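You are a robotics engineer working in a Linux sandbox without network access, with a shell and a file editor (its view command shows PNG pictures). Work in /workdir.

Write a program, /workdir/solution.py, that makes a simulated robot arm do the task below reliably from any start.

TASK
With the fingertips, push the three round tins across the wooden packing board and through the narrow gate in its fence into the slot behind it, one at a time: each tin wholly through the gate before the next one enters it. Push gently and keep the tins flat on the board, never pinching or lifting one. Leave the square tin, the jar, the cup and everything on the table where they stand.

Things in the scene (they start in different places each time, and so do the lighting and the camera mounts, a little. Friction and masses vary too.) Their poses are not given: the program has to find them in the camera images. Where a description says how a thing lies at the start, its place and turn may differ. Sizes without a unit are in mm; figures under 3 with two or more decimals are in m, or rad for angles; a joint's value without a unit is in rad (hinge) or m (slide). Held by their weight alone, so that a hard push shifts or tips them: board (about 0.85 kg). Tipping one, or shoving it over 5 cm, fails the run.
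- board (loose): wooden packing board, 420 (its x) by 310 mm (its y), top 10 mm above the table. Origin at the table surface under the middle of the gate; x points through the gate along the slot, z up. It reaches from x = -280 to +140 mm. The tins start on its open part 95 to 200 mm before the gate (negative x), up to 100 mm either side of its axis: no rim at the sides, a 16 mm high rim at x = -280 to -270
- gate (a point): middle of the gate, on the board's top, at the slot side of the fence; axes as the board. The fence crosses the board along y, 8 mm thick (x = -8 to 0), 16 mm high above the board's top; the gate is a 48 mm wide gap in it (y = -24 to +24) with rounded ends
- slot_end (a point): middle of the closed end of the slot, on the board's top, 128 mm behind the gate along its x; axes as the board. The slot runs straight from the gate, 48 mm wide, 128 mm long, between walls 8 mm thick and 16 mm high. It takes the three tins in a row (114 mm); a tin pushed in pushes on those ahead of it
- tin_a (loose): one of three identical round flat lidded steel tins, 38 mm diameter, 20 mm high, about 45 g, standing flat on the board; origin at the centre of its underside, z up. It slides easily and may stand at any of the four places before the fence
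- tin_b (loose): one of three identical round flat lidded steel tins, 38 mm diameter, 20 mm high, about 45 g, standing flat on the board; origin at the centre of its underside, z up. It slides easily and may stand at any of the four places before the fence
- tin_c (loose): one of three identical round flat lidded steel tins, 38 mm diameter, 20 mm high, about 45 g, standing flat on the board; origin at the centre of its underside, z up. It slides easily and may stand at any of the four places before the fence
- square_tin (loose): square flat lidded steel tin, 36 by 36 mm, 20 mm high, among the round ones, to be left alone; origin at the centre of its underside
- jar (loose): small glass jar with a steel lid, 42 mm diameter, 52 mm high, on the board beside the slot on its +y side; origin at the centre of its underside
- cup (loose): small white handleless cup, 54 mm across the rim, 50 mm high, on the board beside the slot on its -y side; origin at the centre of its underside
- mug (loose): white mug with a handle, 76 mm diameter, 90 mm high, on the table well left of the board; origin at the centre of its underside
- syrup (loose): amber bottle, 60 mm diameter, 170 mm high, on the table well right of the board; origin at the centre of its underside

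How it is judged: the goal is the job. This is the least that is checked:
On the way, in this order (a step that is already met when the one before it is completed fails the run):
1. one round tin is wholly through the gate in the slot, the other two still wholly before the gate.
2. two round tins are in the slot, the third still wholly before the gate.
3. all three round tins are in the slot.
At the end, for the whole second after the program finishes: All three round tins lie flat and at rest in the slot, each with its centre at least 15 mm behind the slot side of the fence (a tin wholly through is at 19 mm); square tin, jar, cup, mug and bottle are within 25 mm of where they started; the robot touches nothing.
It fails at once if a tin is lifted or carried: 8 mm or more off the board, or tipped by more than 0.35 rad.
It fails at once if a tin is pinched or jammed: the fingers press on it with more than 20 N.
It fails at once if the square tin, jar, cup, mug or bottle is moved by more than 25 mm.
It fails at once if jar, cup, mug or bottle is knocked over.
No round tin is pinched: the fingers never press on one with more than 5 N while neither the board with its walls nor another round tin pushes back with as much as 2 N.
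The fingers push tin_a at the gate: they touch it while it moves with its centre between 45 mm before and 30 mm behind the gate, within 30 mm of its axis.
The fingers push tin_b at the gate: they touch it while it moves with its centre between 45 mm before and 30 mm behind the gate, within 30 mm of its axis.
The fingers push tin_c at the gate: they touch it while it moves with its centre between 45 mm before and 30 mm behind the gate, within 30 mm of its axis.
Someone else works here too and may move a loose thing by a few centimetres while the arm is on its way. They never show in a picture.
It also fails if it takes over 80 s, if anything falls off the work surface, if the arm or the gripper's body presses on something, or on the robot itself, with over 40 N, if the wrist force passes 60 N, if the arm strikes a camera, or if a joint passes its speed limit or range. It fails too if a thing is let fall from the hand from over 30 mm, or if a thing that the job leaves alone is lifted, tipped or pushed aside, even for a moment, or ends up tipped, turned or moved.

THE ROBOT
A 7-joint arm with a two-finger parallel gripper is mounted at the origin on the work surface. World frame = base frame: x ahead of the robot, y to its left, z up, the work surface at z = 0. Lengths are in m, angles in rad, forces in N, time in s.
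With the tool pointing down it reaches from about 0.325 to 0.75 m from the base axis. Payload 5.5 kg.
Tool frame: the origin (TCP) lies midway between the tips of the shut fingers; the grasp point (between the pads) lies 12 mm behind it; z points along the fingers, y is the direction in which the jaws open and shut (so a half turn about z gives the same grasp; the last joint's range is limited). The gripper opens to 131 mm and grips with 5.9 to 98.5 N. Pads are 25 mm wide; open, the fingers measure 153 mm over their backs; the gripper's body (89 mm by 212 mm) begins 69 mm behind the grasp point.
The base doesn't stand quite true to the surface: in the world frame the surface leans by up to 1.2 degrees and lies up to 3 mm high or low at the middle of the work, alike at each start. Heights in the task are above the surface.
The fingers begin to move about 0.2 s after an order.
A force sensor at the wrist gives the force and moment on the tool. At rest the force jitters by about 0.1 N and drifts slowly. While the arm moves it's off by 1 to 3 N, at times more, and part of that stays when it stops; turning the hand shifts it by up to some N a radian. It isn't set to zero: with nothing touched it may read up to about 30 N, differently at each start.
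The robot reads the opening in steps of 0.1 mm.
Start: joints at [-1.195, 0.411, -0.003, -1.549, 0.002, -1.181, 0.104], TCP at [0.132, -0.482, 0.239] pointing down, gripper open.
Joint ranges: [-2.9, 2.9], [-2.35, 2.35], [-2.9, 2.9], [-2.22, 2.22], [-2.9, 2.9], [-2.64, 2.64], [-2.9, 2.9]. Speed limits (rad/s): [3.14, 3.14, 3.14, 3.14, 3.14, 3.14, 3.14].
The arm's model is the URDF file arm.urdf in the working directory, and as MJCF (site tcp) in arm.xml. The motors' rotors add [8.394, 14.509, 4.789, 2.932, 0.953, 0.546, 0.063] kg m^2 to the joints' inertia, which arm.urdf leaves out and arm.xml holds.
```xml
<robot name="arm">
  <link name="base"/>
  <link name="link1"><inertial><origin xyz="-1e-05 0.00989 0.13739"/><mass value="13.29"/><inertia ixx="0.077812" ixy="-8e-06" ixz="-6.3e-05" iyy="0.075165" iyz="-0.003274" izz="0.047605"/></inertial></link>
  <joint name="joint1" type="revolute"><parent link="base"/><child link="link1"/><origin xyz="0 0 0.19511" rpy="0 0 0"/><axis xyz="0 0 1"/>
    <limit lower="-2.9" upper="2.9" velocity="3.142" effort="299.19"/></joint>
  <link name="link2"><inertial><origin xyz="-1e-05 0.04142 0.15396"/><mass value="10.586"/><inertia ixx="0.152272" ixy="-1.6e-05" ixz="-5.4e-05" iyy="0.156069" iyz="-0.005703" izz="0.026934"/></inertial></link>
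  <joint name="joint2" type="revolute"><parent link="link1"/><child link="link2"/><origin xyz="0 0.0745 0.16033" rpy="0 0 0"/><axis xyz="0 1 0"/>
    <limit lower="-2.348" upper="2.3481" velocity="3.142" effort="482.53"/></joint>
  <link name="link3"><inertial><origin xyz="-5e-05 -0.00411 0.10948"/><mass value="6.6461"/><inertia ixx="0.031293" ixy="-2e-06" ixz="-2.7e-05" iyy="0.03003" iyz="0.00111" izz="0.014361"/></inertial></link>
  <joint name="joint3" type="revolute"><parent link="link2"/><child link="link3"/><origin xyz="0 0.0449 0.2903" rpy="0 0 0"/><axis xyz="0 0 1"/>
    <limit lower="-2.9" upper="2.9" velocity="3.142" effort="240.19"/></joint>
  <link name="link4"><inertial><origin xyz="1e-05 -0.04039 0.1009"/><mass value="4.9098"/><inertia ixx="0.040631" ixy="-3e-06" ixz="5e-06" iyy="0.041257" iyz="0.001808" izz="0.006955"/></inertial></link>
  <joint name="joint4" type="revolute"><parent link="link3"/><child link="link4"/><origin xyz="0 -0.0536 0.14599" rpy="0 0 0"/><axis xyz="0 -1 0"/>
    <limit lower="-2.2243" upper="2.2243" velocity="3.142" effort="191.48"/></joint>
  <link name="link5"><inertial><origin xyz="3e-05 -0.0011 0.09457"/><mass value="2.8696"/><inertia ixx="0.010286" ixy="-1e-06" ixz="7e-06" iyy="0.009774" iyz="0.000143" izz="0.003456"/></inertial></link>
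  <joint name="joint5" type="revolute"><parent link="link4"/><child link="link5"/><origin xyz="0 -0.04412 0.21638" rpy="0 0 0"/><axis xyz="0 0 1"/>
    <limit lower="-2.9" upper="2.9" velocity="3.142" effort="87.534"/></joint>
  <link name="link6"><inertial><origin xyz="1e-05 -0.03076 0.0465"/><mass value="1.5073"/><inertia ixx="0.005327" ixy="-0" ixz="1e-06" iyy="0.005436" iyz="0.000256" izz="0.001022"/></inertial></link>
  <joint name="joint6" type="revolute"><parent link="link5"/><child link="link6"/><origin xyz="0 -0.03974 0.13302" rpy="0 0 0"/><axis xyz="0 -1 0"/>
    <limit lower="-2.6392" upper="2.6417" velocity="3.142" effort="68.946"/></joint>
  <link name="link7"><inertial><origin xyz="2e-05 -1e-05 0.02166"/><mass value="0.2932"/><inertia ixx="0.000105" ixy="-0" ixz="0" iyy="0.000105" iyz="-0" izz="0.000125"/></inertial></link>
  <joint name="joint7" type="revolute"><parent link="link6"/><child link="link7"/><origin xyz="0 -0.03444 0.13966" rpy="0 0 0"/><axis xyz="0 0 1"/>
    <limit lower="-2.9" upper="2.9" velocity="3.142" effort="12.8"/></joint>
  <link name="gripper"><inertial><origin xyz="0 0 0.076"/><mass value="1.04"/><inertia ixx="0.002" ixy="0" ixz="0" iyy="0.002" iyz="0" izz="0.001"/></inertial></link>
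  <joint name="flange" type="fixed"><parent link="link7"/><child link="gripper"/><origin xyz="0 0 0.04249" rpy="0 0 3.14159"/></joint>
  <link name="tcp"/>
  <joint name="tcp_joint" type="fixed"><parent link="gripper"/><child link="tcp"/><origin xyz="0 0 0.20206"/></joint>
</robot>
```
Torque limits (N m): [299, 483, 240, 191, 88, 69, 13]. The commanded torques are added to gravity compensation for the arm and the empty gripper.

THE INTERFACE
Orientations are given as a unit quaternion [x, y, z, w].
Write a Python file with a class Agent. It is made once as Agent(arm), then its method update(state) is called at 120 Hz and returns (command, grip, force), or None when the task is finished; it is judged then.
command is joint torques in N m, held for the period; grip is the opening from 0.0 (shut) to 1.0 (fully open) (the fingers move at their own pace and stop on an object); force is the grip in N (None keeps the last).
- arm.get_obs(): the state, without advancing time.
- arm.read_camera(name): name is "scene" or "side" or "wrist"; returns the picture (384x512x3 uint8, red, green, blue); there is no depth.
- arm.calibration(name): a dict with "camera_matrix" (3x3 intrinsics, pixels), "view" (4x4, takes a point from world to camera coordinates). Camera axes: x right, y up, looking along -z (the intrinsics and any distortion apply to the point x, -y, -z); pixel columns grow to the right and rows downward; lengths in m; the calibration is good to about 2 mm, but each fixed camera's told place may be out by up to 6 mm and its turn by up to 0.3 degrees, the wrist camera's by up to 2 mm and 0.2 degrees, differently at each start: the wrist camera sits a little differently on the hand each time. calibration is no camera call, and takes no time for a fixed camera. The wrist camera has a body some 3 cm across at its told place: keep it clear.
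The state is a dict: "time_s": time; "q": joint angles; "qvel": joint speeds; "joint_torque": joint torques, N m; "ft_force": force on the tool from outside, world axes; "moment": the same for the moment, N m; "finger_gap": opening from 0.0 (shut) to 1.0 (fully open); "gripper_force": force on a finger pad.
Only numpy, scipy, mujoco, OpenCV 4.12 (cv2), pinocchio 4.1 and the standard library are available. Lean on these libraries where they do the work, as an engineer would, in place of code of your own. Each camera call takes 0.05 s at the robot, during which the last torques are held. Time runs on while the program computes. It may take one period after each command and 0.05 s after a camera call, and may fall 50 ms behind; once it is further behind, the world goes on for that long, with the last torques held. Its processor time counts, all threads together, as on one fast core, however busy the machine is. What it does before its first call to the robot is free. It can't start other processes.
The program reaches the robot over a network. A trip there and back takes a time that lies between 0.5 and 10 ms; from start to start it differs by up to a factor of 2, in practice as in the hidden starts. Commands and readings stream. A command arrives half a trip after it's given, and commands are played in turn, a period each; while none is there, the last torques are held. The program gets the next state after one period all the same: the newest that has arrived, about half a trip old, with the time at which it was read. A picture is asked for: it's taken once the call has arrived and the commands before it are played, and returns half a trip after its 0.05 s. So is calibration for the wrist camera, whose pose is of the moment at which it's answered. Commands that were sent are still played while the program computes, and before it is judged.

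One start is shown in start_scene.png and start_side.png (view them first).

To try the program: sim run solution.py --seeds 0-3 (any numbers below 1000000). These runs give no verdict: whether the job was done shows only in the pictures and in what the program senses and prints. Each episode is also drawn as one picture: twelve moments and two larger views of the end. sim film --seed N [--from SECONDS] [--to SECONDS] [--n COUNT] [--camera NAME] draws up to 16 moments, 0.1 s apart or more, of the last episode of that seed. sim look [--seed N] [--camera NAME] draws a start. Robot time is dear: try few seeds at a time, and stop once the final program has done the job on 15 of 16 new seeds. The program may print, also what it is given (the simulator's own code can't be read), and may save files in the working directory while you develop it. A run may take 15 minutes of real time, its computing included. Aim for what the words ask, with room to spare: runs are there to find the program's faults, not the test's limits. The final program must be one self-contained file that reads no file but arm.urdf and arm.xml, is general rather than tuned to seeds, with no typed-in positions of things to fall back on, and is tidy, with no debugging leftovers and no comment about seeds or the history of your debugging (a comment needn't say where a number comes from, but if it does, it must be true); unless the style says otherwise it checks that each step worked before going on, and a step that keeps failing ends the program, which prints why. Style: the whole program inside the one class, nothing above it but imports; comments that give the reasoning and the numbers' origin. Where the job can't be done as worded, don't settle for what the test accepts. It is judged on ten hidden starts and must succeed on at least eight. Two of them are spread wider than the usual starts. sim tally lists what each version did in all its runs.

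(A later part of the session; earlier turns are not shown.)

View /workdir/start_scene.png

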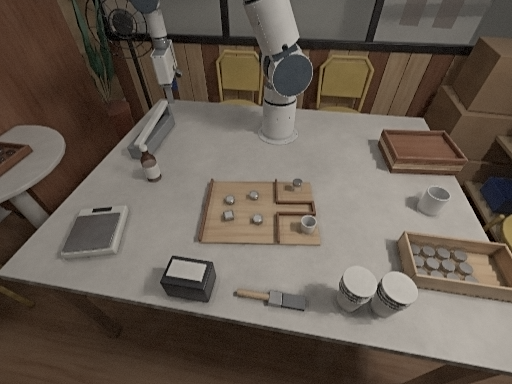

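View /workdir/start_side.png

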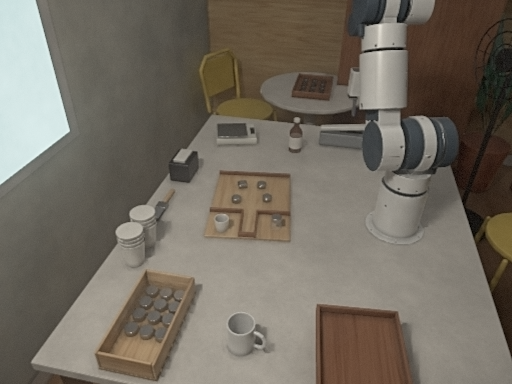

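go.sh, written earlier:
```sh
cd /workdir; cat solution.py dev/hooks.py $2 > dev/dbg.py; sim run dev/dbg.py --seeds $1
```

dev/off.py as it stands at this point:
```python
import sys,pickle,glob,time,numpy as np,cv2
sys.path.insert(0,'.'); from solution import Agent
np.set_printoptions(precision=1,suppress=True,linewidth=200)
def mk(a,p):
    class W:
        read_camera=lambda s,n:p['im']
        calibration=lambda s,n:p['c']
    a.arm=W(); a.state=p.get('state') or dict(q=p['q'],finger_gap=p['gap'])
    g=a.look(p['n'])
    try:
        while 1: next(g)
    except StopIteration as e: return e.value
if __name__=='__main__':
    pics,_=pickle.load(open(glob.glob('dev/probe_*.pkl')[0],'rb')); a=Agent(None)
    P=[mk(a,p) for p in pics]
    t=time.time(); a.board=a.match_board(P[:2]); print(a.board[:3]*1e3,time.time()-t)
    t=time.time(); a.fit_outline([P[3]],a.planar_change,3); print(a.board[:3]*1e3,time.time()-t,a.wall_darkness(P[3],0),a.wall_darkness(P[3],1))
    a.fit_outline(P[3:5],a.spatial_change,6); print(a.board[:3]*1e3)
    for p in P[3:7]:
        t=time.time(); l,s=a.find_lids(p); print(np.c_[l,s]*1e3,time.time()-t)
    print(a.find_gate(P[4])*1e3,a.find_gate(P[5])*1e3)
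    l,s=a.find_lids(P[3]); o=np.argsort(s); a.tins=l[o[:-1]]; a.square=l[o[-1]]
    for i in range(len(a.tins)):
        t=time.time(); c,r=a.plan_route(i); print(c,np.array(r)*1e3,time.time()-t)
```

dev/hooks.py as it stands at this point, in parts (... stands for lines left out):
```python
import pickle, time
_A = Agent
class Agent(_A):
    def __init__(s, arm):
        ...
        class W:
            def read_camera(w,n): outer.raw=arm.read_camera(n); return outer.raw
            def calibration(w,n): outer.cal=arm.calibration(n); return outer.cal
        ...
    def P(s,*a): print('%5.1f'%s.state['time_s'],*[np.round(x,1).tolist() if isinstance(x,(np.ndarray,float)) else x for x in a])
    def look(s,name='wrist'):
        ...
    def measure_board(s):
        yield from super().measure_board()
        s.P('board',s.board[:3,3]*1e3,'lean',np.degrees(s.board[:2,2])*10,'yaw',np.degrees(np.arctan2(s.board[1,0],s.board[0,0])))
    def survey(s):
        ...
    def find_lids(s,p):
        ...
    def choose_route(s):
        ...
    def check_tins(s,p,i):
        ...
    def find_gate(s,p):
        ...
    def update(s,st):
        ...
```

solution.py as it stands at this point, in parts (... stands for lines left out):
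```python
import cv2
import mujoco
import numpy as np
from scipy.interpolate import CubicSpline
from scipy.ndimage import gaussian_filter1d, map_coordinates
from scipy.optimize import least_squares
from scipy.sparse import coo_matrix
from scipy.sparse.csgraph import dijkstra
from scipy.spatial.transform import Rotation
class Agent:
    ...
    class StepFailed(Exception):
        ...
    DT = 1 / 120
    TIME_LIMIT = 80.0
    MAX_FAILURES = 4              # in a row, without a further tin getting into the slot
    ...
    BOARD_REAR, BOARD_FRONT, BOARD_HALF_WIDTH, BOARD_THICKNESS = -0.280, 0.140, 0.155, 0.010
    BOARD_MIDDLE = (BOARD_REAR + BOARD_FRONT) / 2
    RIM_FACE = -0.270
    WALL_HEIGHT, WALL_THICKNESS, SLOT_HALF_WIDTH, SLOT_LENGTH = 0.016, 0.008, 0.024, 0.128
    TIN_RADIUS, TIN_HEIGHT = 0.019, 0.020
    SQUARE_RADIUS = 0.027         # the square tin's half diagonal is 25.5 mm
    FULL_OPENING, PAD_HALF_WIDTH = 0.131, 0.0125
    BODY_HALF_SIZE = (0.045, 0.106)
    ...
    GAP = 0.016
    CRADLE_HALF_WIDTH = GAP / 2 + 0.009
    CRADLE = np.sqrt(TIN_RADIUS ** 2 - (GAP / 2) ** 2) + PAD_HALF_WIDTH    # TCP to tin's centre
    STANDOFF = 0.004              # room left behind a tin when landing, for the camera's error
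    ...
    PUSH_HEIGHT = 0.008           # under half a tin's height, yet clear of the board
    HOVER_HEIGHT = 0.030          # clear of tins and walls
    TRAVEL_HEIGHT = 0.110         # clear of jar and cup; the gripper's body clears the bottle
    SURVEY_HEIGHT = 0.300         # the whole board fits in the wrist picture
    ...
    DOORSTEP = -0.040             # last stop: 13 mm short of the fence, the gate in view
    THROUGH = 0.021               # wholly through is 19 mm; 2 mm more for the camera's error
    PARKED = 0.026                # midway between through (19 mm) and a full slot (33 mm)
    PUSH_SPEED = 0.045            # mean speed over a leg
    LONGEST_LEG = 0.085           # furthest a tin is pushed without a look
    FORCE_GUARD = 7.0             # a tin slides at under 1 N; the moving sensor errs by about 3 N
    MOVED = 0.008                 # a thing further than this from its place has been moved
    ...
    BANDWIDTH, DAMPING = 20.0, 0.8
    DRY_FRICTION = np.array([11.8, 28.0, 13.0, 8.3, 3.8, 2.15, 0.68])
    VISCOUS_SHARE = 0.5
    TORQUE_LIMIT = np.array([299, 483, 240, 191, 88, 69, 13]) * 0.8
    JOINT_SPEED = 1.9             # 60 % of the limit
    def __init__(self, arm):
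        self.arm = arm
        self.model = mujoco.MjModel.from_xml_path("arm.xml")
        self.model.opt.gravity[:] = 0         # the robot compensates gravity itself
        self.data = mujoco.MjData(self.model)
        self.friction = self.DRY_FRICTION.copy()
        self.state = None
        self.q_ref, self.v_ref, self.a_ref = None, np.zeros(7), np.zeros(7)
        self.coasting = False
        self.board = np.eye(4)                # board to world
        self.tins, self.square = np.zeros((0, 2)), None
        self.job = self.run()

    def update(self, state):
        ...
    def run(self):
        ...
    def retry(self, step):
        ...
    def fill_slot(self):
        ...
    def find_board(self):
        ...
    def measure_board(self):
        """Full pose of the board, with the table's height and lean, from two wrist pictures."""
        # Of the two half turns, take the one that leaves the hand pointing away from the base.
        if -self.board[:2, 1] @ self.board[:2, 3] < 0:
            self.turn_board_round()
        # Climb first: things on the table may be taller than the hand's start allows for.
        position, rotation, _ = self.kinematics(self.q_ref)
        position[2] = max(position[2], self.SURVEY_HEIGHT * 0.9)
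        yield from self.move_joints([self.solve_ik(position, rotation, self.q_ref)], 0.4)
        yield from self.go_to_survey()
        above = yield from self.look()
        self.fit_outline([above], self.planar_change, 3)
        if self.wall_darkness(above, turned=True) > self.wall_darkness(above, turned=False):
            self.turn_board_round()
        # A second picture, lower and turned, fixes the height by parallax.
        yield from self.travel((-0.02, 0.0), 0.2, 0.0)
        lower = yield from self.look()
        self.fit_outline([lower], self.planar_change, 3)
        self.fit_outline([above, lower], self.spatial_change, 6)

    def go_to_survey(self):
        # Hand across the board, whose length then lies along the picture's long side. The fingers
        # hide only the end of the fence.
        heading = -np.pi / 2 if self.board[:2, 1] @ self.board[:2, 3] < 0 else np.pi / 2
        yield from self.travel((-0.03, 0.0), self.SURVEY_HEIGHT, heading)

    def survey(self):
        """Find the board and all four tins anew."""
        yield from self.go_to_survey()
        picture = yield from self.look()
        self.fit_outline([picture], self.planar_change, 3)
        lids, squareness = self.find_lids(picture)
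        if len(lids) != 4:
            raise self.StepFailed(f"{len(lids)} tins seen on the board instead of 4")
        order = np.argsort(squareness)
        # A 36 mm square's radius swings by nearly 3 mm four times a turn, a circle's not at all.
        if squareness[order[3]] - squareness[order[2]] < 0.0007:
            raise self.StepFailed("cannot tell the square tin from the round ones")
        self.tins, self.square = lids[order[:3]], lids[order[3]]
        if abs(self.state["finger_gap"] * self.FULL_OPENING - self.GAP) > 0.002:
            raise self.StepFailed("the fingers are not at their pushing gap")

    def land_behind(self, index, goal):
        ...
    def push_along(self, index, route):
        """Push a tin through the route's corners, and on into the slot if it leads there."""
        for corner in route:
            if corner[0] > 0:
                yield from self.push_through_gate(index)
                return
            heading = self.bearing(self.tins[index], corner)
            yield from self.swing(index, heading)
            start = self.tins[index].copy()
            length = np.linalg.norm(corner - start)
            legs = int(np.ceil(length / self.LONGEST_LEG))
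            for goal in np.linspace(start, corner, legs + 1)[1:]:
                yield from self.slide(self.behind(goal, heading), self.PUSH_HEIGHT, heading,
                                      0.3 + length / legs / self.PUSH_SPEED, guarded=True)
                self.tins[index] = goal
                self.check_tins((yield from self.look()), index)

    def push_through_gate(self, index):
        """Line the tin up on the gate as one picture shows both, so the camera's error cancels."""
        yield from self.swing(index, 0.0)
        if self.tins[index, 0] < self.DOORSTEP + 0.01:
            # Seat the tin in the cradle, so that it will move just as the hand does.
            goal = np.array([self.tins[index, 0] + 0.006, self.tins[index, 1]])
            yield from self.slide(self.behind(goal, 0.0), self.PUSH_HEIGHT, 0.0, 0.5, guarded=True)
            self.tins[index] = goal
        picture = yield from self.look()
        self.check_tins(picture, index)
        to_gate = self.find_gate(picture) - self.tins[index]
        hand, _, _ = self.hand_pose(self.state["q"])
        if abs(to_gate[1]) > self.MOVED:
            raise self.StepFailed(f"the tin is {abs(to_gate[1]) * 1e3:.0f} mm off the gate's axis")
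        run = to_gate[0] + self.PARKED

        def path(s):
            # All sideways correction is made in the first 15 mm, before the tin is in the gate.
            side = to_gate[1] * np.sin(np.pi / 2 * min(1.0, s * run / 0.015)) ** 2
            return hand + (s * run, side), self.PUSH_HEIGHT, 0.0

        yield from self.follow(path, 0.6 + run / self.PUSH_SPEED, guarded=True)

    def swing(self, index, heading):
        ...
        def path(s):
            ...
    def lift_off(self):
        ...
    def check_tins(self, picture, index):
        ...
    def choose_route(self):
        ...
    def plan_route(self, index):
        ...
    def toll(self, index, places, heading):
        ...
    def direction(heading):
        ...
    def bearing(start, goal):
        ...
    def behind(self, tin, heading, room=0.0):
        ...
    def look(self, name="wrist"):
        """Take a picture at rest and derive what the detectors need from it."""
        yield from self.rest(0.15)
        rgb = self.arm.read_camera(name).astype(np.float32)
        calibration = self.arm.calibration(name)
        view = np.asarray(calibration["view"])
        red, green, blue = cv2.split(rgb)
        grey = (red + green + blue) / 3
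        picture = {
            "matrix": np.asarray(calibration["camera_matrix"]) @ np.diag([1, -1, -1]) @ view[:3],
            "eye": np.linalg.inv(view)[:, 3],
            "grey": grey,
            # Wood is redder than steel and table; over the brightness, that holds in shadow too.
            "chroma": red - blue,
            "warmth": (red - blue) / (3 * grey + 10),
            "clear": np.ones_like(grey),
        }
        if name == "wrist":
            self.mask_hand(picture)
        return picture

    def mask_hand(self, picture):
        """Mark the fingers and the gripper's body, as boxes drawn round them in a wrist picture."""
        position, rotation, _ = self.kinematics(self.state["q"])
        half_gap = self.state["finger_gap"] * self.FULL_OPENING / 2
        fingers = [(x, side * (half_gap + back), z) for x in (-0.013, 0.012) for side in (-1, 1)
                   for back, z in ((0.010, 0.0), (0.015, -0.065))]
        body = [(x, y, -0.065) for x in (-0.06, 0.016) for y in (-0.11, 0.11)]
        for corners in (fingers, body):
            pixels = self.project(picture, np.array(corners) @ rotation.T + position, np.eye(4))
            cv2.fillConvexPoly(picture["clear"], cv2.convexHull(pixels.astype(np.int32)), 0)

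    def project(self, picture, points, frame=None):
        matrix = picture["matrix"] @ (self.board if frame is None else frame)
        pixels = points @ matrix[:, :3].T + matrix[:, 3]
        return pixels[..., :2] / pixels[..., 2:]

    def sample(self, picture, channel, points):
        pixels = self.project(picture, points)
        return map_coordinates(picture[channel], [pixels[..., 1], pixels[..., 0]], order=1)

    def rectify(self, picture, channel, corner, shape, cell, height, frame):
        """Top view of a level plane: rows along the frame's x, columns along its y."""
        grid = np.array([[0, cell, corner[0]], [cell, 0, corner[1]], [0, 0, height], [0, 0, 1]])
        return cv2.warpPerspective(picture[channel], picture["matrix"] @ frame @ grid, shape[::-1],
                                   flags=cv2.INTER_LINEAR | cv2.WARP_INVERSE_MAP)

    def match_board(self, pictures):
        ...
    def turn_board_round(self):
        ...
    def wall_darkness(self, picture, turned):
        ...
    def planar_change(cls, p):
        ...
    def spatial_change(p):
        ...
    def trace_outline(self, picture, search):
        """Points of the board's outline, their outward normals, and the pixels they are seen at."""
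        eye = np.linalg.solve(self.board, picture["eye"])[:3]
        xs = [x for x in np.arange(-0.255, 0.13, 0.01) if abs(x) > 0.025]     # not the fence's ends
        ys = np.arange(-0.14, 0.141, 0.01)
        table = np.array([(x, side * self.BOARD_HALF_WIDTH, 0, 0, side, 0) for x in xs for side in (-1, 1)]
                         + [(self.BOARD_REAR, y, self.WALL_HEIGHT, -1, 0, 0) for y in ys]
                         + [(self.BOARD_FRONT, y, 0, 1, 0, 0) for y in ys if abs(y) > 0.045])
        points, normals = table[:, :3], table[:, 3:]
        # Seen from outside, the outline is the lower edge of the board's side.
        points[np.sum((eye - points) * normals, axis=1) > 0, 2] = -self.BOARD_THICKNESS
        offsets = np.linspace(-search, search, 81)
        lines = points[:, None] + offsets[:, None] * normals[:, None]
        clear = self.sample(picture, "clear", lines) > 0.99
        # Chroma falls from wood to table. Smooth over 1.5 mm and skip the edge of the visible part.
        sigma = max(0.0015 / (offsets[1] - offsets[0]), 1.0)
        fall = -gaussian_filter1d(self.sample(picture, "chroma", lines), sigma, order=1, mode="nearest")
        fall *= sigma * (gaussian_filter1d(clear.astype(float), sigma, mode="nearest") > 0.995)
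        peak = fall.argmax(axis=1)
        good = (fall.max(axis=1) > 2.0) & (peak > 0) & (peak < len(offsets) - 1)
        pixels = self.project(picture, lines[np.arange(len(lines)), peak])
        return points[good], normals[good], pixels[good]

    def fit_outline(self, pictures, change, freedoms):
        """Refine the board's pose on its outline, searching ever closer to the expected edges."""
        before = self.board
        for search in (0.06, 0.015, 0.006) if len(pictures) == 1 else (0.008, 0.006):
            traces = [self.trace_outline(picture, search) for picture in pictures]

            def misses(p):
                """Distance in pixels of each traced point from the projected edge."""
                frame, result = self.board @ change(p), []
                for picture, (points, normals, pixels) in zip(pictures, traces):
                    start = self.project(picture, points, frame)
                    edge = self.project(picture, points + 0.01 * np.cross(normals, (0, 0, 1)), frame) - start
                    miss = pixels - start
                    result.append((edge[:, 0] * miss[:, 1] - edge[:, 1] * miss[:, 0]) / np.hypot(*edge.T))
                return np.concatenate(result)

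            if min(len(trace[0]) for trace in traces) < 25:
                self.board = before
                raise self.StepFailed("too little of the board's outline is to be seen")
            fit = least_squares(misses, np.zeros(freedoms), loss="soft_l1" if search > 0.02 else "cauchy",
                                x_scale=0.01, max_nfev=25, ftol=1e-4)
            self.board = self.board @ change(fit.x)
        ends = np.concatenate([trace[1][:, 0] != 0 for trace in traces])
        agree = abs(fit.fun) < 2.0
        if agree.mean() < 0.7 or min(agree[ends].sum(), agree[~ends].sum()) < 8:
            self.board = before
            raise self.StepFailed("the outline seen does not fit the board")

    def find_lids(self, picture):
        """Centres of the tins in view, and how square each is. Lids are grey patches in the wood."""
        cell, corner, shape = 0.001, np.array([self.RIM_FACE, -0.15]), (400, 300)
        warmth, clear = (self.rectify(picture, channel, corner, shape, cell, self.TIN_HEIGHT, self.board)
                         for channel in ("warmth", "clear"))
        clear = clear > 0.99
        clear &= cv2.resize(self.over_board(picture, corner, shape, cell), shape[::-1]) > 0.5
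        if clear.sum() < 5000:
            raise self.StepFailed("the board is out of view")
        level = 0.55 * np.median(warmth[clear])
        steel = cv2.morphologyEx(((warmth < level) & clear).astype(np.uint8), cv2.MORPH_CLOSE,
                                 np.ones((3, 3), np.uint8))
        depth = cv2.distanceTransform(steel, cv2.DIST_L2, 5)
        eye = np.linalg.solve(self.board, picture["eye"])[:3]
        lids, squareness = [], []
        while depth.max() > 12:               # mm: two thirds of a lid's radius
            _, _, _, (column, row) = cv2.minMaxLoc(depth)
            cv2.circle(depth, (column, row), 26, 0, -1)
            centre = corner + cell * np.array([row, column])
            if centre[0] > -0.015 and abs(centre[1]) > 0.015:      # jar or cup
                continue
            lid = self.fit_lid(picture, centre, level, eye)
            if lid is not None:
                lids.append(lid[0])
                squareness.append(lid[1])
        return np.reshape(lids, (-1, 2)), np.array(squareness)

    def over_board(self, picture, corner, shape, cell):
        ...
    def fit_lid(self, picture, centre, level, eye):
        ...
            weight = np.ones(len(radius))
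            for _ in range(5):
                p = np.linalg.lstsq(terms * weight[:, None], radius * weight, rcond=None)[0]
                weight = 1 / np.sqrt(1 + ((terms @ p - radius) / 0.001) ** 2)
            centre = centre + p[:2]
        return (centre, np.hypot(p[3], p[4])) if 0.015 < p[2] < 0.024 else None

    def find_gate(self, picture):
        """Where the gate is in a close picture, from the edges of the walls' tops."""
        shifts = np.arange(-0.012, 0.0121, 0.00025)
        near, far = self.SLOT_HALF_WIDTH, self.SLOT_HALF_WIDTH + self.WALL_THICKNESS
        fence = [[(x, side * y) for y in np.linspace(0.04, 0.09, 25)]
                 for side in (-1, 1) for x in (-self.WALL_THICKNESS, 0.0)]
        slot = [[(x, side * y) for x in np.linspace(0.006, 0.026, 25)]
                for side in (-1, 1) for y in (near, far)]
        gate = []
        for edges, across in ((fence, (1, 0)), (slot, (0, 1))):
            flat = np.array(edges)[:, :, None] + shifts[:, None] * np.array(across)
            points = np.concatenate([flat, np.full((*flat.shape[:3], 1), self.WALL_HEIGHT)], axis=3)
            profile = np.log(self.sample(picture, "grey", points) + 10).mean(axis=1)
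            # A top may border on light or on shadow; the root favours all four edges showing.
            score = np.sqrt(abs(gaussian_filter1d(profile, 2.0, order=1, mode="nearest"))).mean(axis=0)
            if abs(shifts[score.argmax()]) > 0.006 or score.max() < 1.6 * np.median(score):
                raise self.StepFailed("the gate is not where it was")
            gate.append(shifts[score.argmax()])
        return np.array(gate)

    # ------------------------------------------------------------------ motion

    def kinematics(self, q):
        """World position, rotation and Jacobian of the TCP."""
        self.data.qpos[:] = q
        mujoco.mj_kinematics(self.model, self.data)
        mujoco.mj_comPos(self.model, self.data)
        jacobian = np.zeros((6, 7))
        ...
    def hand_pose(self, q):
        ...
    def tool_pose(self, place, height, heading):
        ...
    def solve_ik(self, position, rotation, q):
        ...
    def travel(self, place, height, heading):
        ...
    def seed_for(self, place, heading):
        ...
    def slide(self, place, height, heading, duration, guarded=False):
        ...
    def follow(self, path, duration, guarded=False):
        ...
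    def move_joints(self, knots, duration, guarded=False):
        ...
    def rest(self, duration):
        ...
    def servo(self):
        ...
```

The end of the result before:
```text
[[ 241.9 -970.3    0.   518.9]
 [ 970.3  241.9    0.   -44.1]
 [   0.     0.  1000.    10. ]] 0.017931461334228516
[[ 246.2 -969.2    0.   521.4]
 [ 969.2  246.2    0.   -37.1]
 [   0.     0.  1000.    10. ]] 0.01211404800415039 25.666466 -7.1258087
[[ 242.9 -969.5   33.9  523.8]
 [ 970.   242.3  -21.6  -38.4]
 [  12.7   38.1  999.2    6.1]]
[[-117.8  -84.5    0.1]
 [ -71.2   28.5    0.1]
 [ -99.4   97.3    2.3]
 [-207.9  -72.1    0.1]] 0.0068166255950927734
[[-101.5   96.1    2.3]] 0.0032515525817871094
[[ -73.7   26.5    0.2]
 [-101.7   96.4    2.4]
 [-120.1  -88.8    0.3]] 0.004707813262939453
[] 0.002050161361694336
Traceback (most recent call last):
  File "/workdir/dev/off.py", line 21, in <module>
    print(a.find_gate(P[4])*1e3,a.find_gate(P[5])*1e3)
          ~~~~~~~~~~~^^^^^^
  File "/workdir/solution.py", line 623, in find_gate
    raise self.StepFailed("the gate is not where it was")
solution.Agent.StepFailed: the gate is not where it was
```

```bash
cd /workdir; cat > dev/ov.py <<'E'
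import sys; sys.path.insert(0,'dev')
from off import *
def overlay(a,raw,p,k=2):
    im=cv2.resize(raw['im'],None,fx=k,fy=k,interpolation=cv2.INTER_CUBIC)
    im[cv2.resize(p['clear'],None,fx=k,fy=k)<.5]//=2
    def pl(pts,c=(0,255,0)):
        x=(a.project(p,np.array(pts,float))+.5)*k-.5; cv2.polylines(im,[(x*16).astype(np.int32)],True,c,1,cv2.LINE_AA,4)
    pl([(-.28,-.155,0),(.14,-.155,0),(.14,.155,0),(-.28,.155,0)]); pl([(-.28,-.155,.016),(-.27,-.155,.016),(-.27,.155,.016),(-.28,.155,.016)])
    for s in (-1,1):
        pl([(-.008,s*.024,.016),(0,s*.024,.016),(0,s*.155,.016),(-.008,s*.155,.016)]); pl([(0,s*.024,.016),(.128,s*.024,.016),(.128,s*.032,.016),(0,s*.032,.016)])
    for px in a.trace_outline(p,.008)[2]: cv2.circle(im,tuple(((px+.5)*k).astype(int)),2,(255,0,0),-1)
    try:
      for l in a.find_lids(p)[0]: pl([(l[0]+.019*np.cos(t),l[1]+.019*np.sin(t),.02) for t in np.linspace(0,6.28,30)],(255,0,255))
    except Exception as e: print(e)
    return im[:320*k]
if __name__=='__main__':
    pics,_=pickle.load(open(glob.glob('dev/probe_*.pkl')[0],'rb')); a=Agent(None)
    P=[mk(a,p) for p in pics]; a.board=a.match_board(P[:2]);a.fit_outline([P[3]],a.planar_change,3);a.fit_outline(P[3:5],a.spatial_change,6)
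    o=[overlay(a,pics[i],P[i]) for i in range(3,7)]
    cv2.imwrite('dev/w.png',np.vstack([np.hstack(o[:2]),np.hstack(o[2:])])[...,::-1])
E
python dev/ov.py; wc -l solution.py
```

View /workdir/dev/w.png

```text
747 solution.py
```

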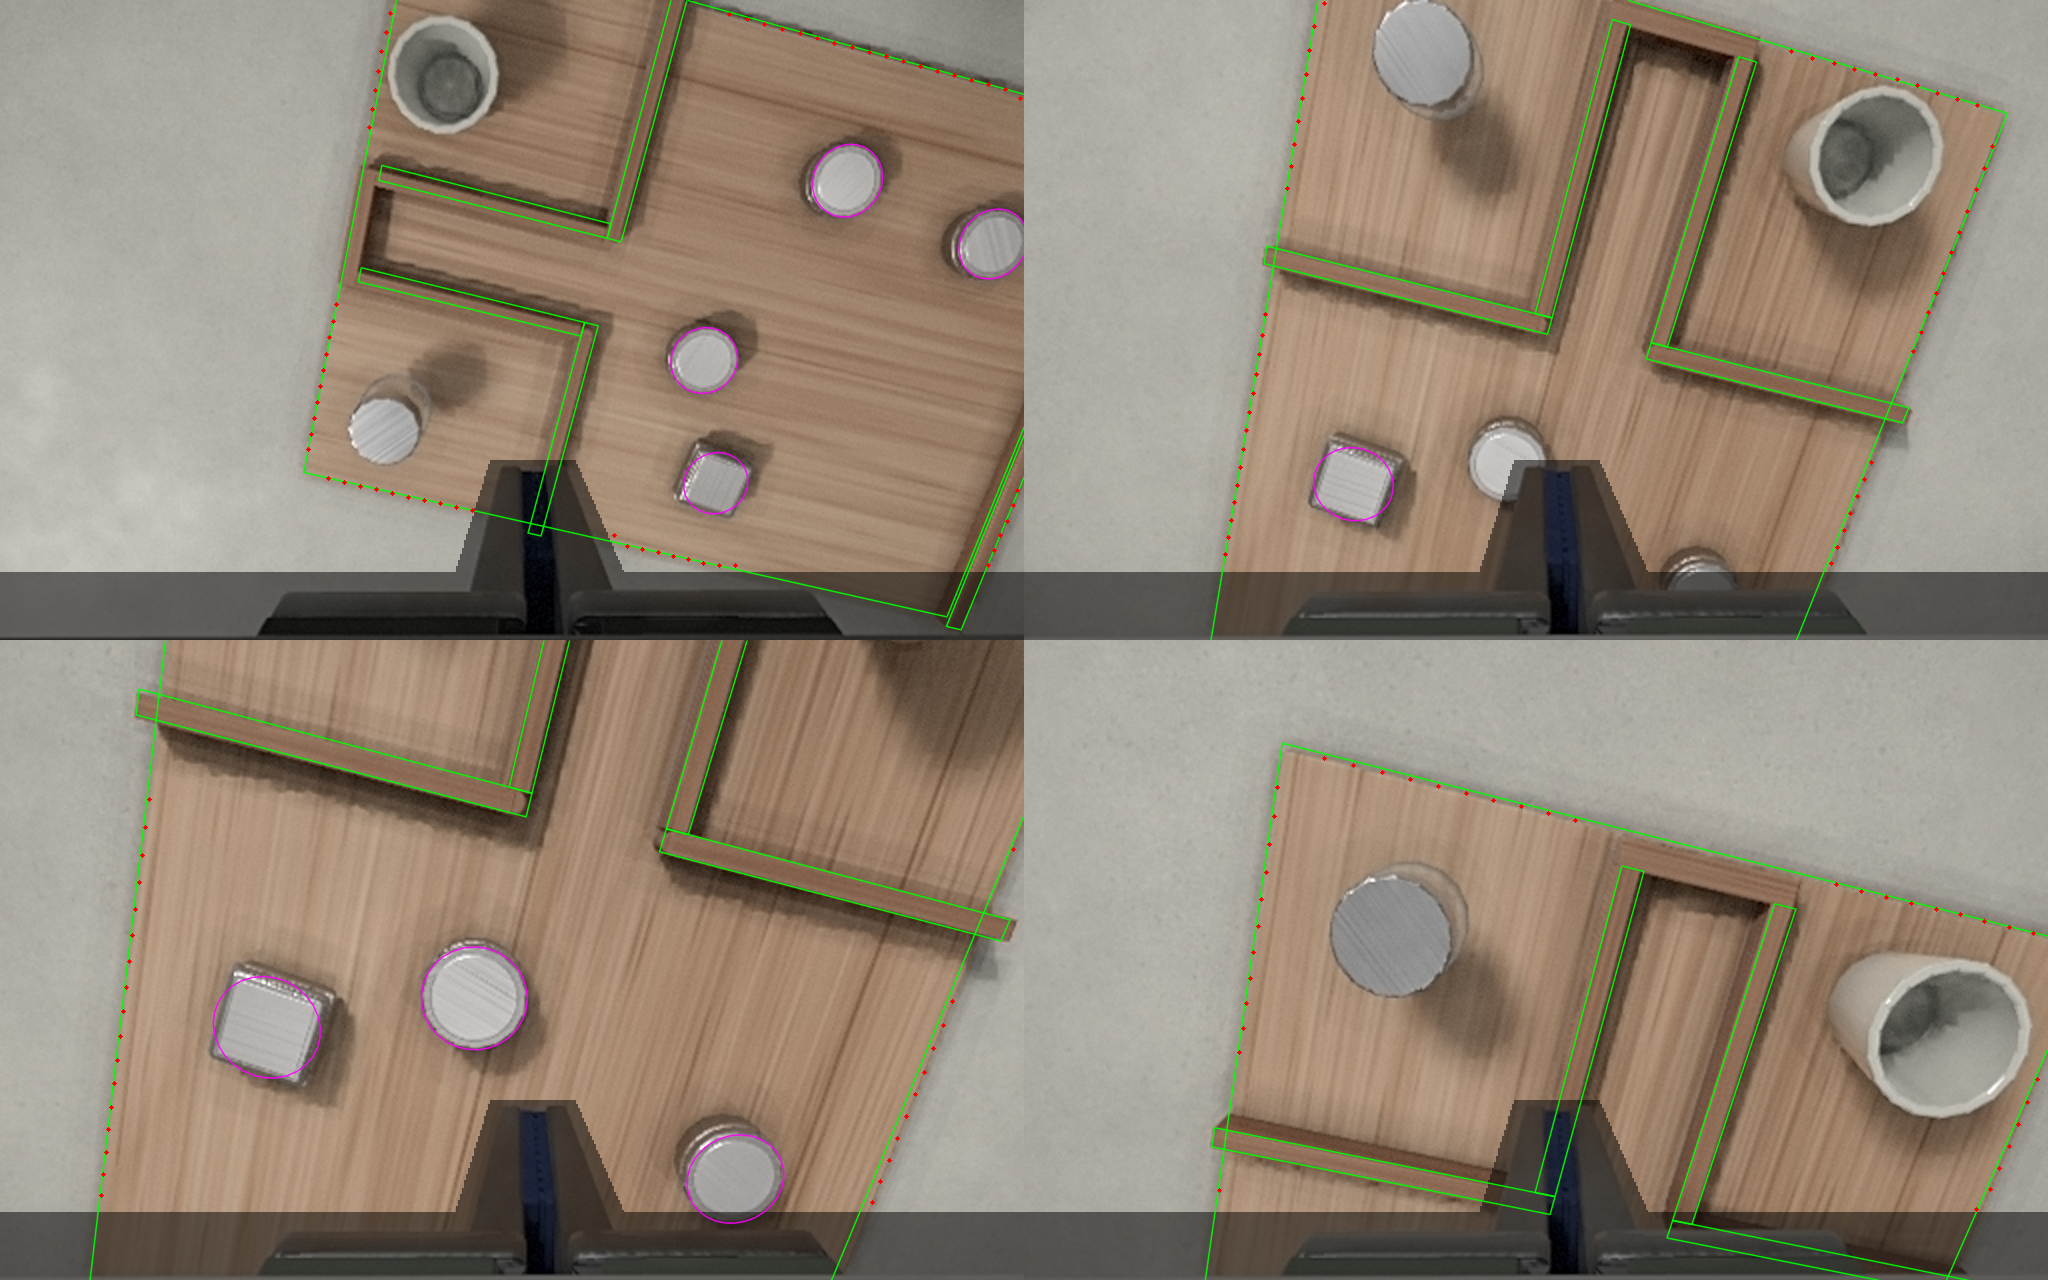

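```bash
cd /workdir; cat > dev/ba.py <<'E'
import sys; sys.path.insert(0,'dev')
from off import *
from scipy.optimize import least_squares
np.set_printoptions(precision=2)
def ba(a,raws,P,use,quiet=False):
    tr=[a.trace_outline(p,.008) for p in P]
    sig=np.array([1,1,1,1,1,1]+[.0012]*3+[.002]*3+[.01,.1,.001,3,3])
    idx=list(range(6))+use
    def res(z):
        x=np.zeros(17); x[idx]=z; out=[]
        for r,(pt,n,px) in zip(raws,tr):
            K=r['c']['camera_matrix']; V=a.spatial_change(x[6:12])@r['c']['view']@a.board@a.spatial_change(x[:6])
            def pr(q):
                c=(q@V[:3,:3].T+V[:3,3])*[1,-1,-1]; u=c[:,:2]/c[:,2:]; u=u*(1+x[13]*(u**2).sum(1,keepdims=True))
                return u*K[0,0]*(1+x[12])+K[:2,2]+x[15:17]
            q=pt+n*x[14]; s=pr(q); e=pr(q+.01*np.cross(n,(0,0,1)))-s; m=px-s
            out.append((e[:,0]*m[:,1]-e[:,1]*m[:,0])/np.hypot(*e.T))
        return np.r_[np.concatenate(out),z/sig[idx]*.7]
    f=least_squares(res,np.zeros(len(idx)),loss='soft_l1',x_scale=sig[idx].clip(0,.01)); x=np.zeros(17); x[idx]=f.x
    B=a.board@a.spatial_change(x[:6]); print('mad %.2f'%np.median(abs(f.fun)),B[:3,3]*1e3,np.degrees(B[:2,2]),'mount',x[6:12]*1e3,'f,k,b',x[12:15]*[100,1,1e3],x[15:])
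if __name__=='__main__':
    pics,_=pickle.load(open(glob.glob('dev/probe_*.pkl')[0],'rb')); a=Agent(None)
    P=[mk(a,p) for p in pics]; a.board=a.match_board(P[:2]);a.fit_outline([P[3]],a.planar_change,3);a.fit_outline(P[3:5],a.spatial_change,6)
    M=list(range(6,12))
    for use in [[],M,M+[12],M+[13],M+[14],M+[12,13,14],M+[12,13,14,15,16]]: ba(a,pics[3:7],P[3:7],use)
    for i in range(3,7): ba(a,pics[i:i+1],P[i:i+1],[])
    for p in [pics[2]]+pics[3:7]:
        t,R,_=a.kinematics(p['q']); T=np.eye(4);T[:3,:3]=R;T[:3,3]=t; X=np.linalg.inv(T)@np.linalg.inv(p['c']['view']); print(X[:3,3]*1e3,X[:3,2]*1e3)
E
python dev/ba.py
```

```text
mad 0.49 [521.79 -38.42   5.39] [-0.07  0.05] mount [0. 0. 0. 0. 0. 0.] f,k,b [0. 0. 0.] [0. 0.]
mad 0.10 [523.24 -37.22   5.65] [0.53 0.14] mount [-0.22 -1.55 -0.32 -0.43  1.03  1.29] f,k,b [0. 0. 0.] [0. 0.]
mad 0.09 [523.36 -37.23   6.4 ] [0.61 0.12] mount [-0.23 -1.42 -0.3  -0.34  1.06  1.25] f,k,b [-0.2  0.   0. ] [0. 0.]
mad 0.10 [523.26 -37.23   5.76] [0.54 0.13] mount [-0.24 -1.55 -0.32 -0.34  0.96  1.38] f,k,b [ 0. -0.  0.] [0. 0.]
mad 0.09 [523.47 -37.08   7.16] [0.7  0.03] mount [ 0.02 -0.89 -0.22 -1.23  1.84  0.6 ] f,k,b [ 0.    0.   -0.63] [0. 0.]
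mad 0.09 [523.5  -37.08   7.39] [0.74 0.01] mount [ 0.   -0.9  -0.22 -1.05  1.69  0.8 ] f,k,b [ 0.09 -0.   -0.72] [0. 0.]
mad 0.10 [523.51 -37.15   7.79] [0.75 0.01] mount [ 0.19 -0.48 -0.12 -0.68  0.66  0.79] f,k,b [ 0.05 -0.   -0.82] [-0.7   0.45]
mad 0.11 [522.38 -36.41   4.31] [ 1.67 -0.28] mount [0. 0. 0. 0. 0. 0.] f,k,b [0. 0. 0.] [0. 0.]
mad 0.09 [522.11 -38.71   5.12] [0.11 0.33] mount [0. 0. 0. 0. 0. 0.] f,k,b [0. 0. 0.] [0. 0.]
mad 0.05 [524.96 -38.67   6.8 ] [ 2.17 -0.27] mount [0. 0. 0. 0. 0. 0.] f,k,b [0. 0. 0.] [0. 0.]
mad 0.08 [492.13 -31.4    4.04] [-21.26   5.05] mount [0. 0. 0. 0. 0. 0.] f,k,b [0. 0. 0.] [0. 0.]
[  78.46   -4.17 -181.86] [ 261.29    0.11 -965.26]
[  78.46   -4.17 -181.86] [ 261.28    0.12 -965.26]
[  78.47   -4.17 -181.86] [ 261.28    0.11 -965.26]
[  78.47   -4.17 -181.86] [ 261.28    0.11 -965.26]
[  78.46   -4.17 -181.86] [ 261.29    0.12 -965.26]
```

```bash
cd /workdir; python - <<'E'
s=open('solution.py').read()
def rep(a,b):
    global s
    assert s.count(a)==1,(s.count(a),a); s=s.replace(a,b)
def between(a,b,new):
    global s
    i=s.index(a); j=s.index(b,i); s=s[:i]+new+s[j:]
rep('''        self.tins, self.square = np.zeros((0, 2)), None
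''','''        self.mount = np.eye(4)                # correction to the wrist camera's told pose
        self.tins, self.square = np.zeros((0, 2)), None
''')
rep('from two wrist pictures','from three wrist pictures')
between('''        self.fit_outline([above], self.planar_change, 3)''','    def go_to_survey','''        self.locate_board(above)
        if self.wall_darkness(above, turned=True) > self.wall_darkness(above, turned=False):
            self.turn_board_round()
        # Lower pictures fix the height by parallax; turned ones show up the camera's mount error.
        pictures = [above]
        for place, height, heading in (((-0.16, 0.0), 0.17, -0.6), ((-0.02, 0.0), 0.20, 0.6)):
            yield from self.travel(place, height, heading)
            pictures.append((yield from self.look()))
        self.calibrate(pictures)

''')
rep("self.fit_outline([picture], self.planar_change, 3)","self.locate_board(picture)")
rep('''        view = np.asarray(calibration["view"])
''','')
rep('''            "matrix": np.asarray(calibration["camera_matrix"]) @ np.diag([1, -1, -1]) @ view[:3],
            "eye": np.linalg.inv(view)[:, 3],
''','''            "lens": np.asarray(calibration["camera_matrix"]) @ np.diag([1, -1, -1]) @ np.eye(3, 4),
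            "view": np.asarray(calibration["view"]),
            "on_wrist": name == "wrist",
''')
rep('''        if name == "wrist":
''','''        if picture["on_wrist"]:
''')
rep('''            pixels = self.project(picture, np.array(corners) @ rotation.T + position, np.eye(4))
''','''            pixels = self.project(picture, np.array(corners) @ rotation.T + position, frame=np.eye(4))
''')
between('    def project(','    def sample(','''    def to_camera(self, picture, frame=None, mount=None):
        """Transform into the camera's axes from a frame, by default the board's."""
        view = picture["view"] @ (self.board if frame is None else frame)
        return (self.mount if mount is None else mount) @ view if picture["on_wrist"] else view

    def eye(self, picture):
        return np.linalg.inv(self.to_camera(picture))[:3, 3]

    def project(self, picture, points, frame=None, mount=None):
        matrix = picture["lens"] @ self.to_camera(picture, frame, mount)
        pixels = points @ matrix[:, :3].T + matrix[:, 3]
        return pixels[..., :2] / pixels[..., 2:]

''')
rep('''        return cv2.warpPerspective(picture[channel], picture["matrix"] @ frame @ grid, shape[::-1],
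''','''        homography = picture["lens"] @ self.to_camera(picture, frame) @ grid
        return cv2.warpPerspective(picture[channel], homography, shape[::-1],
''')
s=s.replace('eye = np.linalg.solve(self.board, picture["eye"])[:3]','eye = self.eye(picture)')
between('    def fit_outline(','    def find_lids(','''    def outline_misses(self, picture, trace, board, mount, inset=0.0):
        """Distance in pixels of each traced point from the board's projected edge."""
        points, normals, pixels = trace
        points = points - inset * normals
        start = self.project(picture, points, board, mount)
        edge = self.project(picture, points + 0.01 * np.cross(normals, (0, 0, 1)), board, mount) - start
        miss = pixels - start
        return (edge[:, 0] * miss[:, 1] - edge[:, 1] * miss[:, 0]) / np.hypot(*edge.T)

    def locate_board(self, picture):
        """Slide the board in its plane onto its outline, searching ever closer to the edges."""
        before = self.board
        for search, loss in ((0.06, "soft_l1"), (0.015, "cauchy"), (0.006, "cauchy")):
            trace = self.trace_outline(picture, search)
            fit = least_squares(
                lambda p: self.outline_misses(picture, trace, self.board @ self.planar_change(p), self.mount),
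                np.zeros(3), loss=loss, x_scale=0.01, max_nfev=25, ftol=1e-4)
            self.board = self.board @ self.planar_change(fit.x)
        # Until the table's lean is known, a true edge can be a few pixels off.
        ends, agree = trace[1][:, 0] != 0, abs(fit.fun) < 3.5
        if agree.mean() < 0.7 or min(agree[ends].sum(), agree[~ends].sum()) < 12:
            self.board = before
            raise self.StepFailed("the outline seen does not fit the board")

    def calibrate(self, pictures):
        """Fit the board's full pose and the wrist camera's mount to outlines in several pictures.

        The last unknown is how far inside the true edge the colour is seen to change.
        """
        # Spreads: the table's lean and the mount's error are about half their stated bounds.
        spread = np.array([0.05, 0.05, 0.005, 0.012, 0.012, 0.1] + [0.001] * 3 + [0.002] * 3 + [0.0007])
        traces = [self.trace_outline(picture, 0.010) for picture in pictures]

        def poses(p):
            return self.board @ self.spatial_change(p[:6]), self.spatial_change(p[6:12])

        def misses(p):
            board, mount = poses(p)
            return np.concatenate([self.outline_misses(picture, trace, board, mount, p[12])
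                                   for picture, trace in zip(pictures, traces)] + [0.6 * p / spread])

        fit = least_squares(misses, np.zeros(13), loss="soft_l1", x_scale=0.002, max_nfev=25, ftol=1e-4)
        if np.mean(abs(fit.fun) < 1.0) < 0.8 or np.any(abs(fit.x[6:]) > 4 * spread[6:]):
            raise self.StepFailed("the pictures of the board disagree")
        self.board, self.mount = poses(fit.x)

''')
rep('''        pixels = self.project(picture, lines[np.arange(len(lines)), peak])
''','''        if good.sum() < 20:
            raise self.StepFailed("too little of the board's outline is to be seen")
        pixels = self.project(picture, lines[np.arange(len(lines)), peak])
''')
open('solution.py','w').write(s)
E
sed -i 's/a.fit_outline(\[P\[3\]\],a.planar_change,3)/a.locate_board(P[3])/; s/a.fit_outline(P\[3:5\],a.spatial_change,6)/a.calibrate(P[3:6])/; s/a.find_gate(P\[4\])\*1e3,//' dev/off.py dev/ov.py
sed -i "s/'yaw',np.degrees/'mount',s.mount[:3,3]*1e3,'yaw',np.degrees/" dev/hooks.py
python dev/off.py
cat > dev/touch.py <<'E'
_B=Agent
class Agent(_B):
    def fill_slot(s):
        yield from s.survey()
        allp=np.vstack([s.tins,s.square]); 
        for tgt in [(-.04,0),(-.23,.11),(-.23,-.11)]:
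            c=np.array([(x,y) for x in np.arange(-.24,-.03,.01) for y in np.arange(-.13,.131,.01)])
            c=c[np.linalg.norm(c[:,None]-allp,axis=2).min(1)>.055]; p=c[np.linalg.norm(c-tgt,axis=1).argmin()]
            yield from s.travel(p,.11,0); yield from s.slide(p,.006,0,1.2); yield from s.rest(.3); s.FORCE_GUARD=4
            try: yield from s.slide(p,-.006,0,3,True)
            except s.StepFailed: pass
            s.P('touch',p*1e3,s.hand_pose(s.state['q'])[1]*1e3); s.FORCE_GUARD=7
            yield from s.slide(p,.11,0,.9)
        yield from super().fill_slot()
E
```

```text
[[ 241.9 -970.3    0.   518.9]
 [ 970.3  241.9    0.   -44.1]
 [   0.     0.  1000.    10. ]] 0.015129566192626953
[[ 246.2 -969.2    0.   521.4]
 [ 969.2  246.2    0.   -37.1]
 [   0.     0.  1000.    10. ]] 0.012559890747070312 25.666466 -7.1258087
[[ 237.6 -971.3   11.3  523.4]
 [ 971.3  237.7   -0.2  -37.2]
 [  -2.5   11.1  999.9    7.2]]
[[ -72.5   25.9    0.2]
 [-118.   -86.     0.1]
 [-100.7   94.9    2.2]
 [-206.4  -73.3    0.2]] 0.007430315017700195
[[-100.6   94.9    2.3]] 0.0033512115478515625
[[ -73.1   25.5    0.1]
 [-101.1   95.3    2.4]
 [-118.1  -87.     0.2]] 0.004803895950317383
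[] 0.0021805763244628906
Traceback (most recent call last):
  File "/workdir/dev/off.py", line 21, in <module>
    print(a.find_gate(P[5])*1e3)
          ~~~~~~~~~~~^^^^^^
  File "/workdir/solution.py", line 654, in find_gate
    raise self.StepFailed("the gate is not where it was")
solution.Agent.StepFailed: the gate is not where it was
```

```bash
cd /workdir; sed 's/            if abs(shifts\[score.argmax()\])/            print(shifts[score.argmax()]*1e3,score.max()\/np.median(score),score[::4]*100,"\\n",profile[:,::4]*10)\n            if 0 and abs(shifts[score.argmax()])/; s/> 0.006 or score.max() < 1.6/> 0.006 or score.max() < 0/' solution.py > dev/solution.py; sed 's/sys.path.insert(0,.\..)/pass/' dev/off.py > dev/off2.py; python dev/off2.py | tail -22; rm dev/solution.py dev/off2.py
```

```text
 [-100.7   94.9    2.2]
 [-206.4  -73.3    0.2]] 0.008191108703613281
[[-100.6   94.9    2.3]] 0.003560781478881836
[[ -73.1   25.5    0.1]
 [-101.1   95.3    2.4]
 [-118.1  -87.     0.2]] 0.0050678253173828125
[] 0.002286195755004883
-8.499999999999996 2.7111301 [10.5 15.7 16.5 23.6 22.5  6.8 11.3 13.  11.2 10.4  9.7 18.8 20.6  8.8  8.4  7.9  9.6  7.9  5.4  6.3  6.8  4.7  4.5  5.6  5.7] 
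 [[48.5 47.5 46.2 45.  44.3 44.3 44.2 43.2 41.4 40.6 39.7 39.7 46.4 47.9 47.3 47.  47.1 47.2 47.5 47.8 47.  46.8 47.2 47.3 48. ]
 [41.4 40.6 39.7 39.7 46.4 47.9 47.3 47.  47.1 47.2 47.5 47.8 47.  46.8 47.2 47.3 48.  48.7 48.7 48.4 48.6 48.8 48.7 48.7 48.7]
 [49.5 48.6 47.  45.6 44.2 44.3 44.1 42.5 41.  40.2 39.3 38.4 46.2 48.4 48.1 47.8 47.6 48.  47.9 48.1 48.2 48.3 48.5 48.6 49.2]
 [41.  40.2 39.3 38.4 46.2 48.4 48.1 47.8 47.6 48.  47.9 48.1 48.2 48.3 48.5 48.6 49.2 50.1 50.1 49.7 49.9 49.9 49.9 49.9 49.9]]
-8.749999999999998 2.6473148 [ 8.1 11.4 10.5 28.1 21.3 12.6 12.1 13.8 11.7 12.3  6.8 25.8 17.8  9.8  7.4 10.4  8.3  8.4  8.1 13.2  7.9  9.3  8.6  8.9  7.3] 
 [[41.3 40.1 39.5 41.4 47.4 48.2 48.2 47.9 47.8 47.6 47.9 47.6 46.  46.4 46.9 48.1 48.  47.4 47.4 48.5 49.  48.8 49.2 49.7 49.4]
 [49.3 49.1 49.3 49.4 48.1 46.6 44.2 41.7 41.3 40.1 39.5 41.4 47.4 48.2 48.2 47.9 47.8 47.6 47.9 47.6 46.  46.4 46.9 48.1 48. ]
 [49.  48.9 48.4 44.4 42.6 44.3 44.1 42.7 41.3 39.5 38.2 40.7 47.3 47.4 47.2 47.4 48.1 47.7 46.9 47.4 48.2 47.5 47.  47.7 48.2]
 [41.3 39.5 38.2 40.7 47.3 47.4 47.2 47.4 48.1 47.7 46.9 47.4 48.2 47.5 47.  47.7 48.2 49.  48.9 48.8 48.8 49.5 49.7 49.6 48.9]]
[-8.5 -8.7]
inf [] 0.03253531455993652
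0.21220917721461913 [[-50.  20.]
 [-40.   0.]] 0.01807856559753418
inf [] 0.018569231033325195
```

```bash
cd /workdir; cat > dev/ed.py <<'E'
s=open('solution.py').read()
def rep(a,b):
    global s
    assert s.count(a)==1,(s.count(a),a); s=s.replace(a,b)
def between(a,b,new):
    global s
    i=s.index(a); j=s.index(b,i); s=s[:i]+new+s[j:]
def save(): open('solution.py','w').write(s)
E
python - <<'E'
exec(open('dev/ed.py').read())
between('    def find_gate(','    # ------------------------------------------------------------------ motion','''    def find_gate(self, picture):
        """Where the gate is in a close picture: x from the fence, y from the slot's walls."""
        shifts = np.arange(-0.010, 0.0101, 0.00025)
        half = self.WALL_THICKNESS / 2
        band = np.concatenate([[-half - 0.001, half + 0.001], np.linspace(0.001 - half, half - 0.001, 9)])
        fence = [[(-half, side * y) for y in np.linspace(0.04, 0.09, 20)] for side in (-1, 1)]
        slot = [[(x, side * (self.SLOT_HALF_WIDTH + half)) for x in np.linspace(0.006, 0.026, 20)]
                for side in (-1, 1)]
        gate = []
        for middles, across in ((fence, (1, 0)), (slot, (0, 1))):
            flat = np.array(middles)[:, :, None, None] + (shifts[:, None] + band)[..., None] * across
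            points = np.concatenate([flat, np.full((*flat.shape[:-1], 1), self.WALL_HEIGHT)], axis=-1)
            shade = np.log(self.sample(picture, "grey", points) + 10).mean(axis=1)
            # A wall's top is an even band that differs from both its neighbours, lit or shadowed.
            top = shade[..., 2:]
            contrast = np.sqrt(abs(shade[..., :2] - top.mean(axis=-1, keepdims=True)).prod(axis=-1))
            score = (contrast - 2 * top.std(axis=-1)).mean(axis=0)
            if abs(shifts[score.argmax()]) > 0.004 or score.max() < 0.04:
                raise self.StepFailed("the gate is not where it was")
            gate.append(shifts[score.argmax()])
        return np.array(gate)

''')
rep("yield from self.push_through_gate(index)","yield from self.push_through_gate(index, just_surveyed=len(route) == 1)")
rep('''    def push_through_gate(self, index):
        """Line the tin up on the gate as one picture shows both, so the camera's error cancels."""
''','''    def push_through_gate(self, index, just_surveyed):
        """Line the tin up on the gate and push it in. The gate is looked for again unless the
        hand comes straight from a survey."""
''')
rep("        to_gate = self.find_gate(picture) - self.tins[index]\n","        to_gate = (np.zeros(2) if just_surveyed else self.find_gate(picture)) - self.tins[index]\n")
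save()
E
python dev/off.py | tail -5; bash dev/go.sh 0 dev/touch.py
```

```text
[-0.5 -0.7]
inf [] 0.0261228084564209
0.21220917721461913 [[-50.  20.]
 [-40.   0.]] 0.018099069595336914
inf [] 0.01828932762145996
seed 0: stopped at 80.00 s: out of time (80.0 s)
  peaks (forces smoothed over 0.04 s; joint_speed as a share of its limit): {'wrist_N': 4.58, 'joint_speed': 0.6}
  printed:
      5.0 board [523.3, -37.3, 7.7] lean [6.6, 0.1] mount [0.0, -1.0, -0.3] yaw 76.1
      7.3 survey [[-118.0, -86.2], [-72.5, 25.0], [-206.9, -73.5]] [-101.3, 94.7] sq [0.1, 0.2, 0.1, 2.4] board shift [-0.3, 0.6]
     12.0 touch [-40.0, -20.0] 0.3
     16.7 touch [-230.0, 110.0] 0.5
     21.7 touch [-240.0, -120.0] 0.2
     24.6 survey [[-117.8, -86.2], [-72.6, 25.1], [-206.9, -73.4]] [-100.3, 93.5] sq [0.1, 0.2, 0.1, 2.3] board shift [0.0, -0.0]
     24.8 route 1 [[-55.0, 20.0], [-45.0, 0.0], [-40.0, 0.0], [26.0, 0.0]]
     26.4   tin [-73.0, 25.3] d [-0.5, 0.2] in hand [33.1, 0.2] servo [0.1, -0.2, 0.1]
     27.4   tin [-73.1, 25.1] d [-0.1, -0.2] in hand [33.7, -0.0] servo [-0.1, -0.2, 0.3]
     29.4   tin [-56.8, 20.3] d [-1.8, 0.3] in hand [28.2, -0.1] servo [-0.2, -0.0, 0.0]
     31.4   tin [-45.6, 0.7] d [-0.6, 0.7] in hand [29.0, -0.0] servo [-0.2, 0.1, 0.0]
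     33.0   tin [-41.6, -0.0] d [-1.6, -0.0] in hand [28.4, -0.1] servo [-0.3, -0.0, 0.1]
     34.2   tin [-37.4, -0.4] d [-1.8, -0.4] in hand [28.2, -0.2] servo [-0.3, -0.2, 0.3]
    Starting afresh: the gate is not where it was.
     37.1 survey [[-36.5, -0.0], [-118.0, -86.2], [-206.9, -73.5]] [-100.5, 94.0] sq [0.1, 0.1, 0.2, 2.3] board shift [-0.0, 0.0]
     37.1 route 0 [[26.0, 0.0]]
     38.9   tin [-36.8, -0.3] d [-0.3, -0.3] in hand [33.3, -0.2] servo [0.1, -0.1, 0.1]
     39.9   tin [-37.0, -0.4] d [-0.2, -0.1] in hand [33.6, 0.2] servo [-0.0, -0.3, 0.4]
     41.8   tin [-32.1, -0.8] d [-1.2, -0.4] in hand [28.3, -0.2] servo [0.2, -0.2, 0.1]
     46.4 survey [[-118.0, -86.1], [-206.9, -73.5], [26.3, 0.5]] [-101.2, 94.4] sq [0.3, 0.3, 0.2, 2.3] board shift [-0.0, 0.0]
     46.5 route 0 [[-110.0, -70.0], [-40.0, 0.0], [26.0, 0.0]]
     49.5   tin [-117.7, -86.9] d [0.3, -0.7] in hand [33.0, -0.6] servo [0.1, 0.1, 0.0]
     50.5   tin [-117.8, -87.0] d [-0.1, -0.2] in hand [33.8, 0.1] servo [-0.0, -0.2, 0.4]
     52.5   tin [-110.4, -71.3] d [-0.4, -1.3] in hand [28.5, -0.2] servo [-0.1, -0.0, -0.0]
     54.8   tin [-76.3, -37.1] d [-1.1, -1.5] in hand [27.9, -0.3] servo [-0.1, -0.0, -0.0]
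     56.4   tin [-41.0, -1.3] d [-1.0, -1.3] in hand [28.1, -0.3] servo [-0.0, 0.0, -0.1]
     58.0   tin [-36.6, -1.7] d [-1.6, -0.4] in hand [28.3, -0.2] servo [-0.1, -0.2, 0.2]
    Starting afresh: the gate is not where it was.
     60.9 survey [[-35.6, -1.3], [26.2, 0.5], [-207.0, -73.5]] [-100.9, 94.1] sq [0.2, 0.0, 0.3, 2.2] board shift [-0.0, -0.0]
     60.9 route 0 [[26.0, 0.0]]
     62.7   tin [-36.1, -1.5] d [-0.5, -0.3] in hand [33.2, -0.2] servo [0.1, -0.2, 0.1]
     63.8   tin [-36.1, -1.7] d [-0.0, -0.2] in hand [33.8, 0.0] servo [-0.1, -0.2, 0.3]
     65.6   tin [-31.3, -1.7] d [-1.2, -0.0] in hand [28.3, -0.1] servo [0.2, 0.0, -0.1]
     70.2 survey [[26.6, 0.4], [64.5, 0.5], [-206.9, -73.5]] [-100.9, 94.1] sq [0.2, 0.2, 0.2, 2.3] board shift [0.0, 0.0]
     70.3 route 2 [[-115.0, -75.0], [-40.0, 0.0], [26.0, 0.0]]
     72.4   tin [-206.9, -73.9] d [0.0, -0.4] in hand [33.1, -0.4] servo [0.6, -0.1, -0.0]
     73.4   tin [-207.1, -74.1] d [-0.1, -0.2] in hand [32.5, 0.4] servo [1.1, -0.5, 0.2]
     76.0   tin [-161.5, -74.8] d [-0.4, -0.2] in hand [28.7, -0.1] servo [0.6, -0.1, -0.2]
     77.5   tin [-115.4, -75.1] d [-0.4, -0.1] in hand [28.7, -0.1] servo [0.6, -0.1, -0.3]
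seed 0 drawn, picture: /workdir/pics/film_2_0.png
1 run
```

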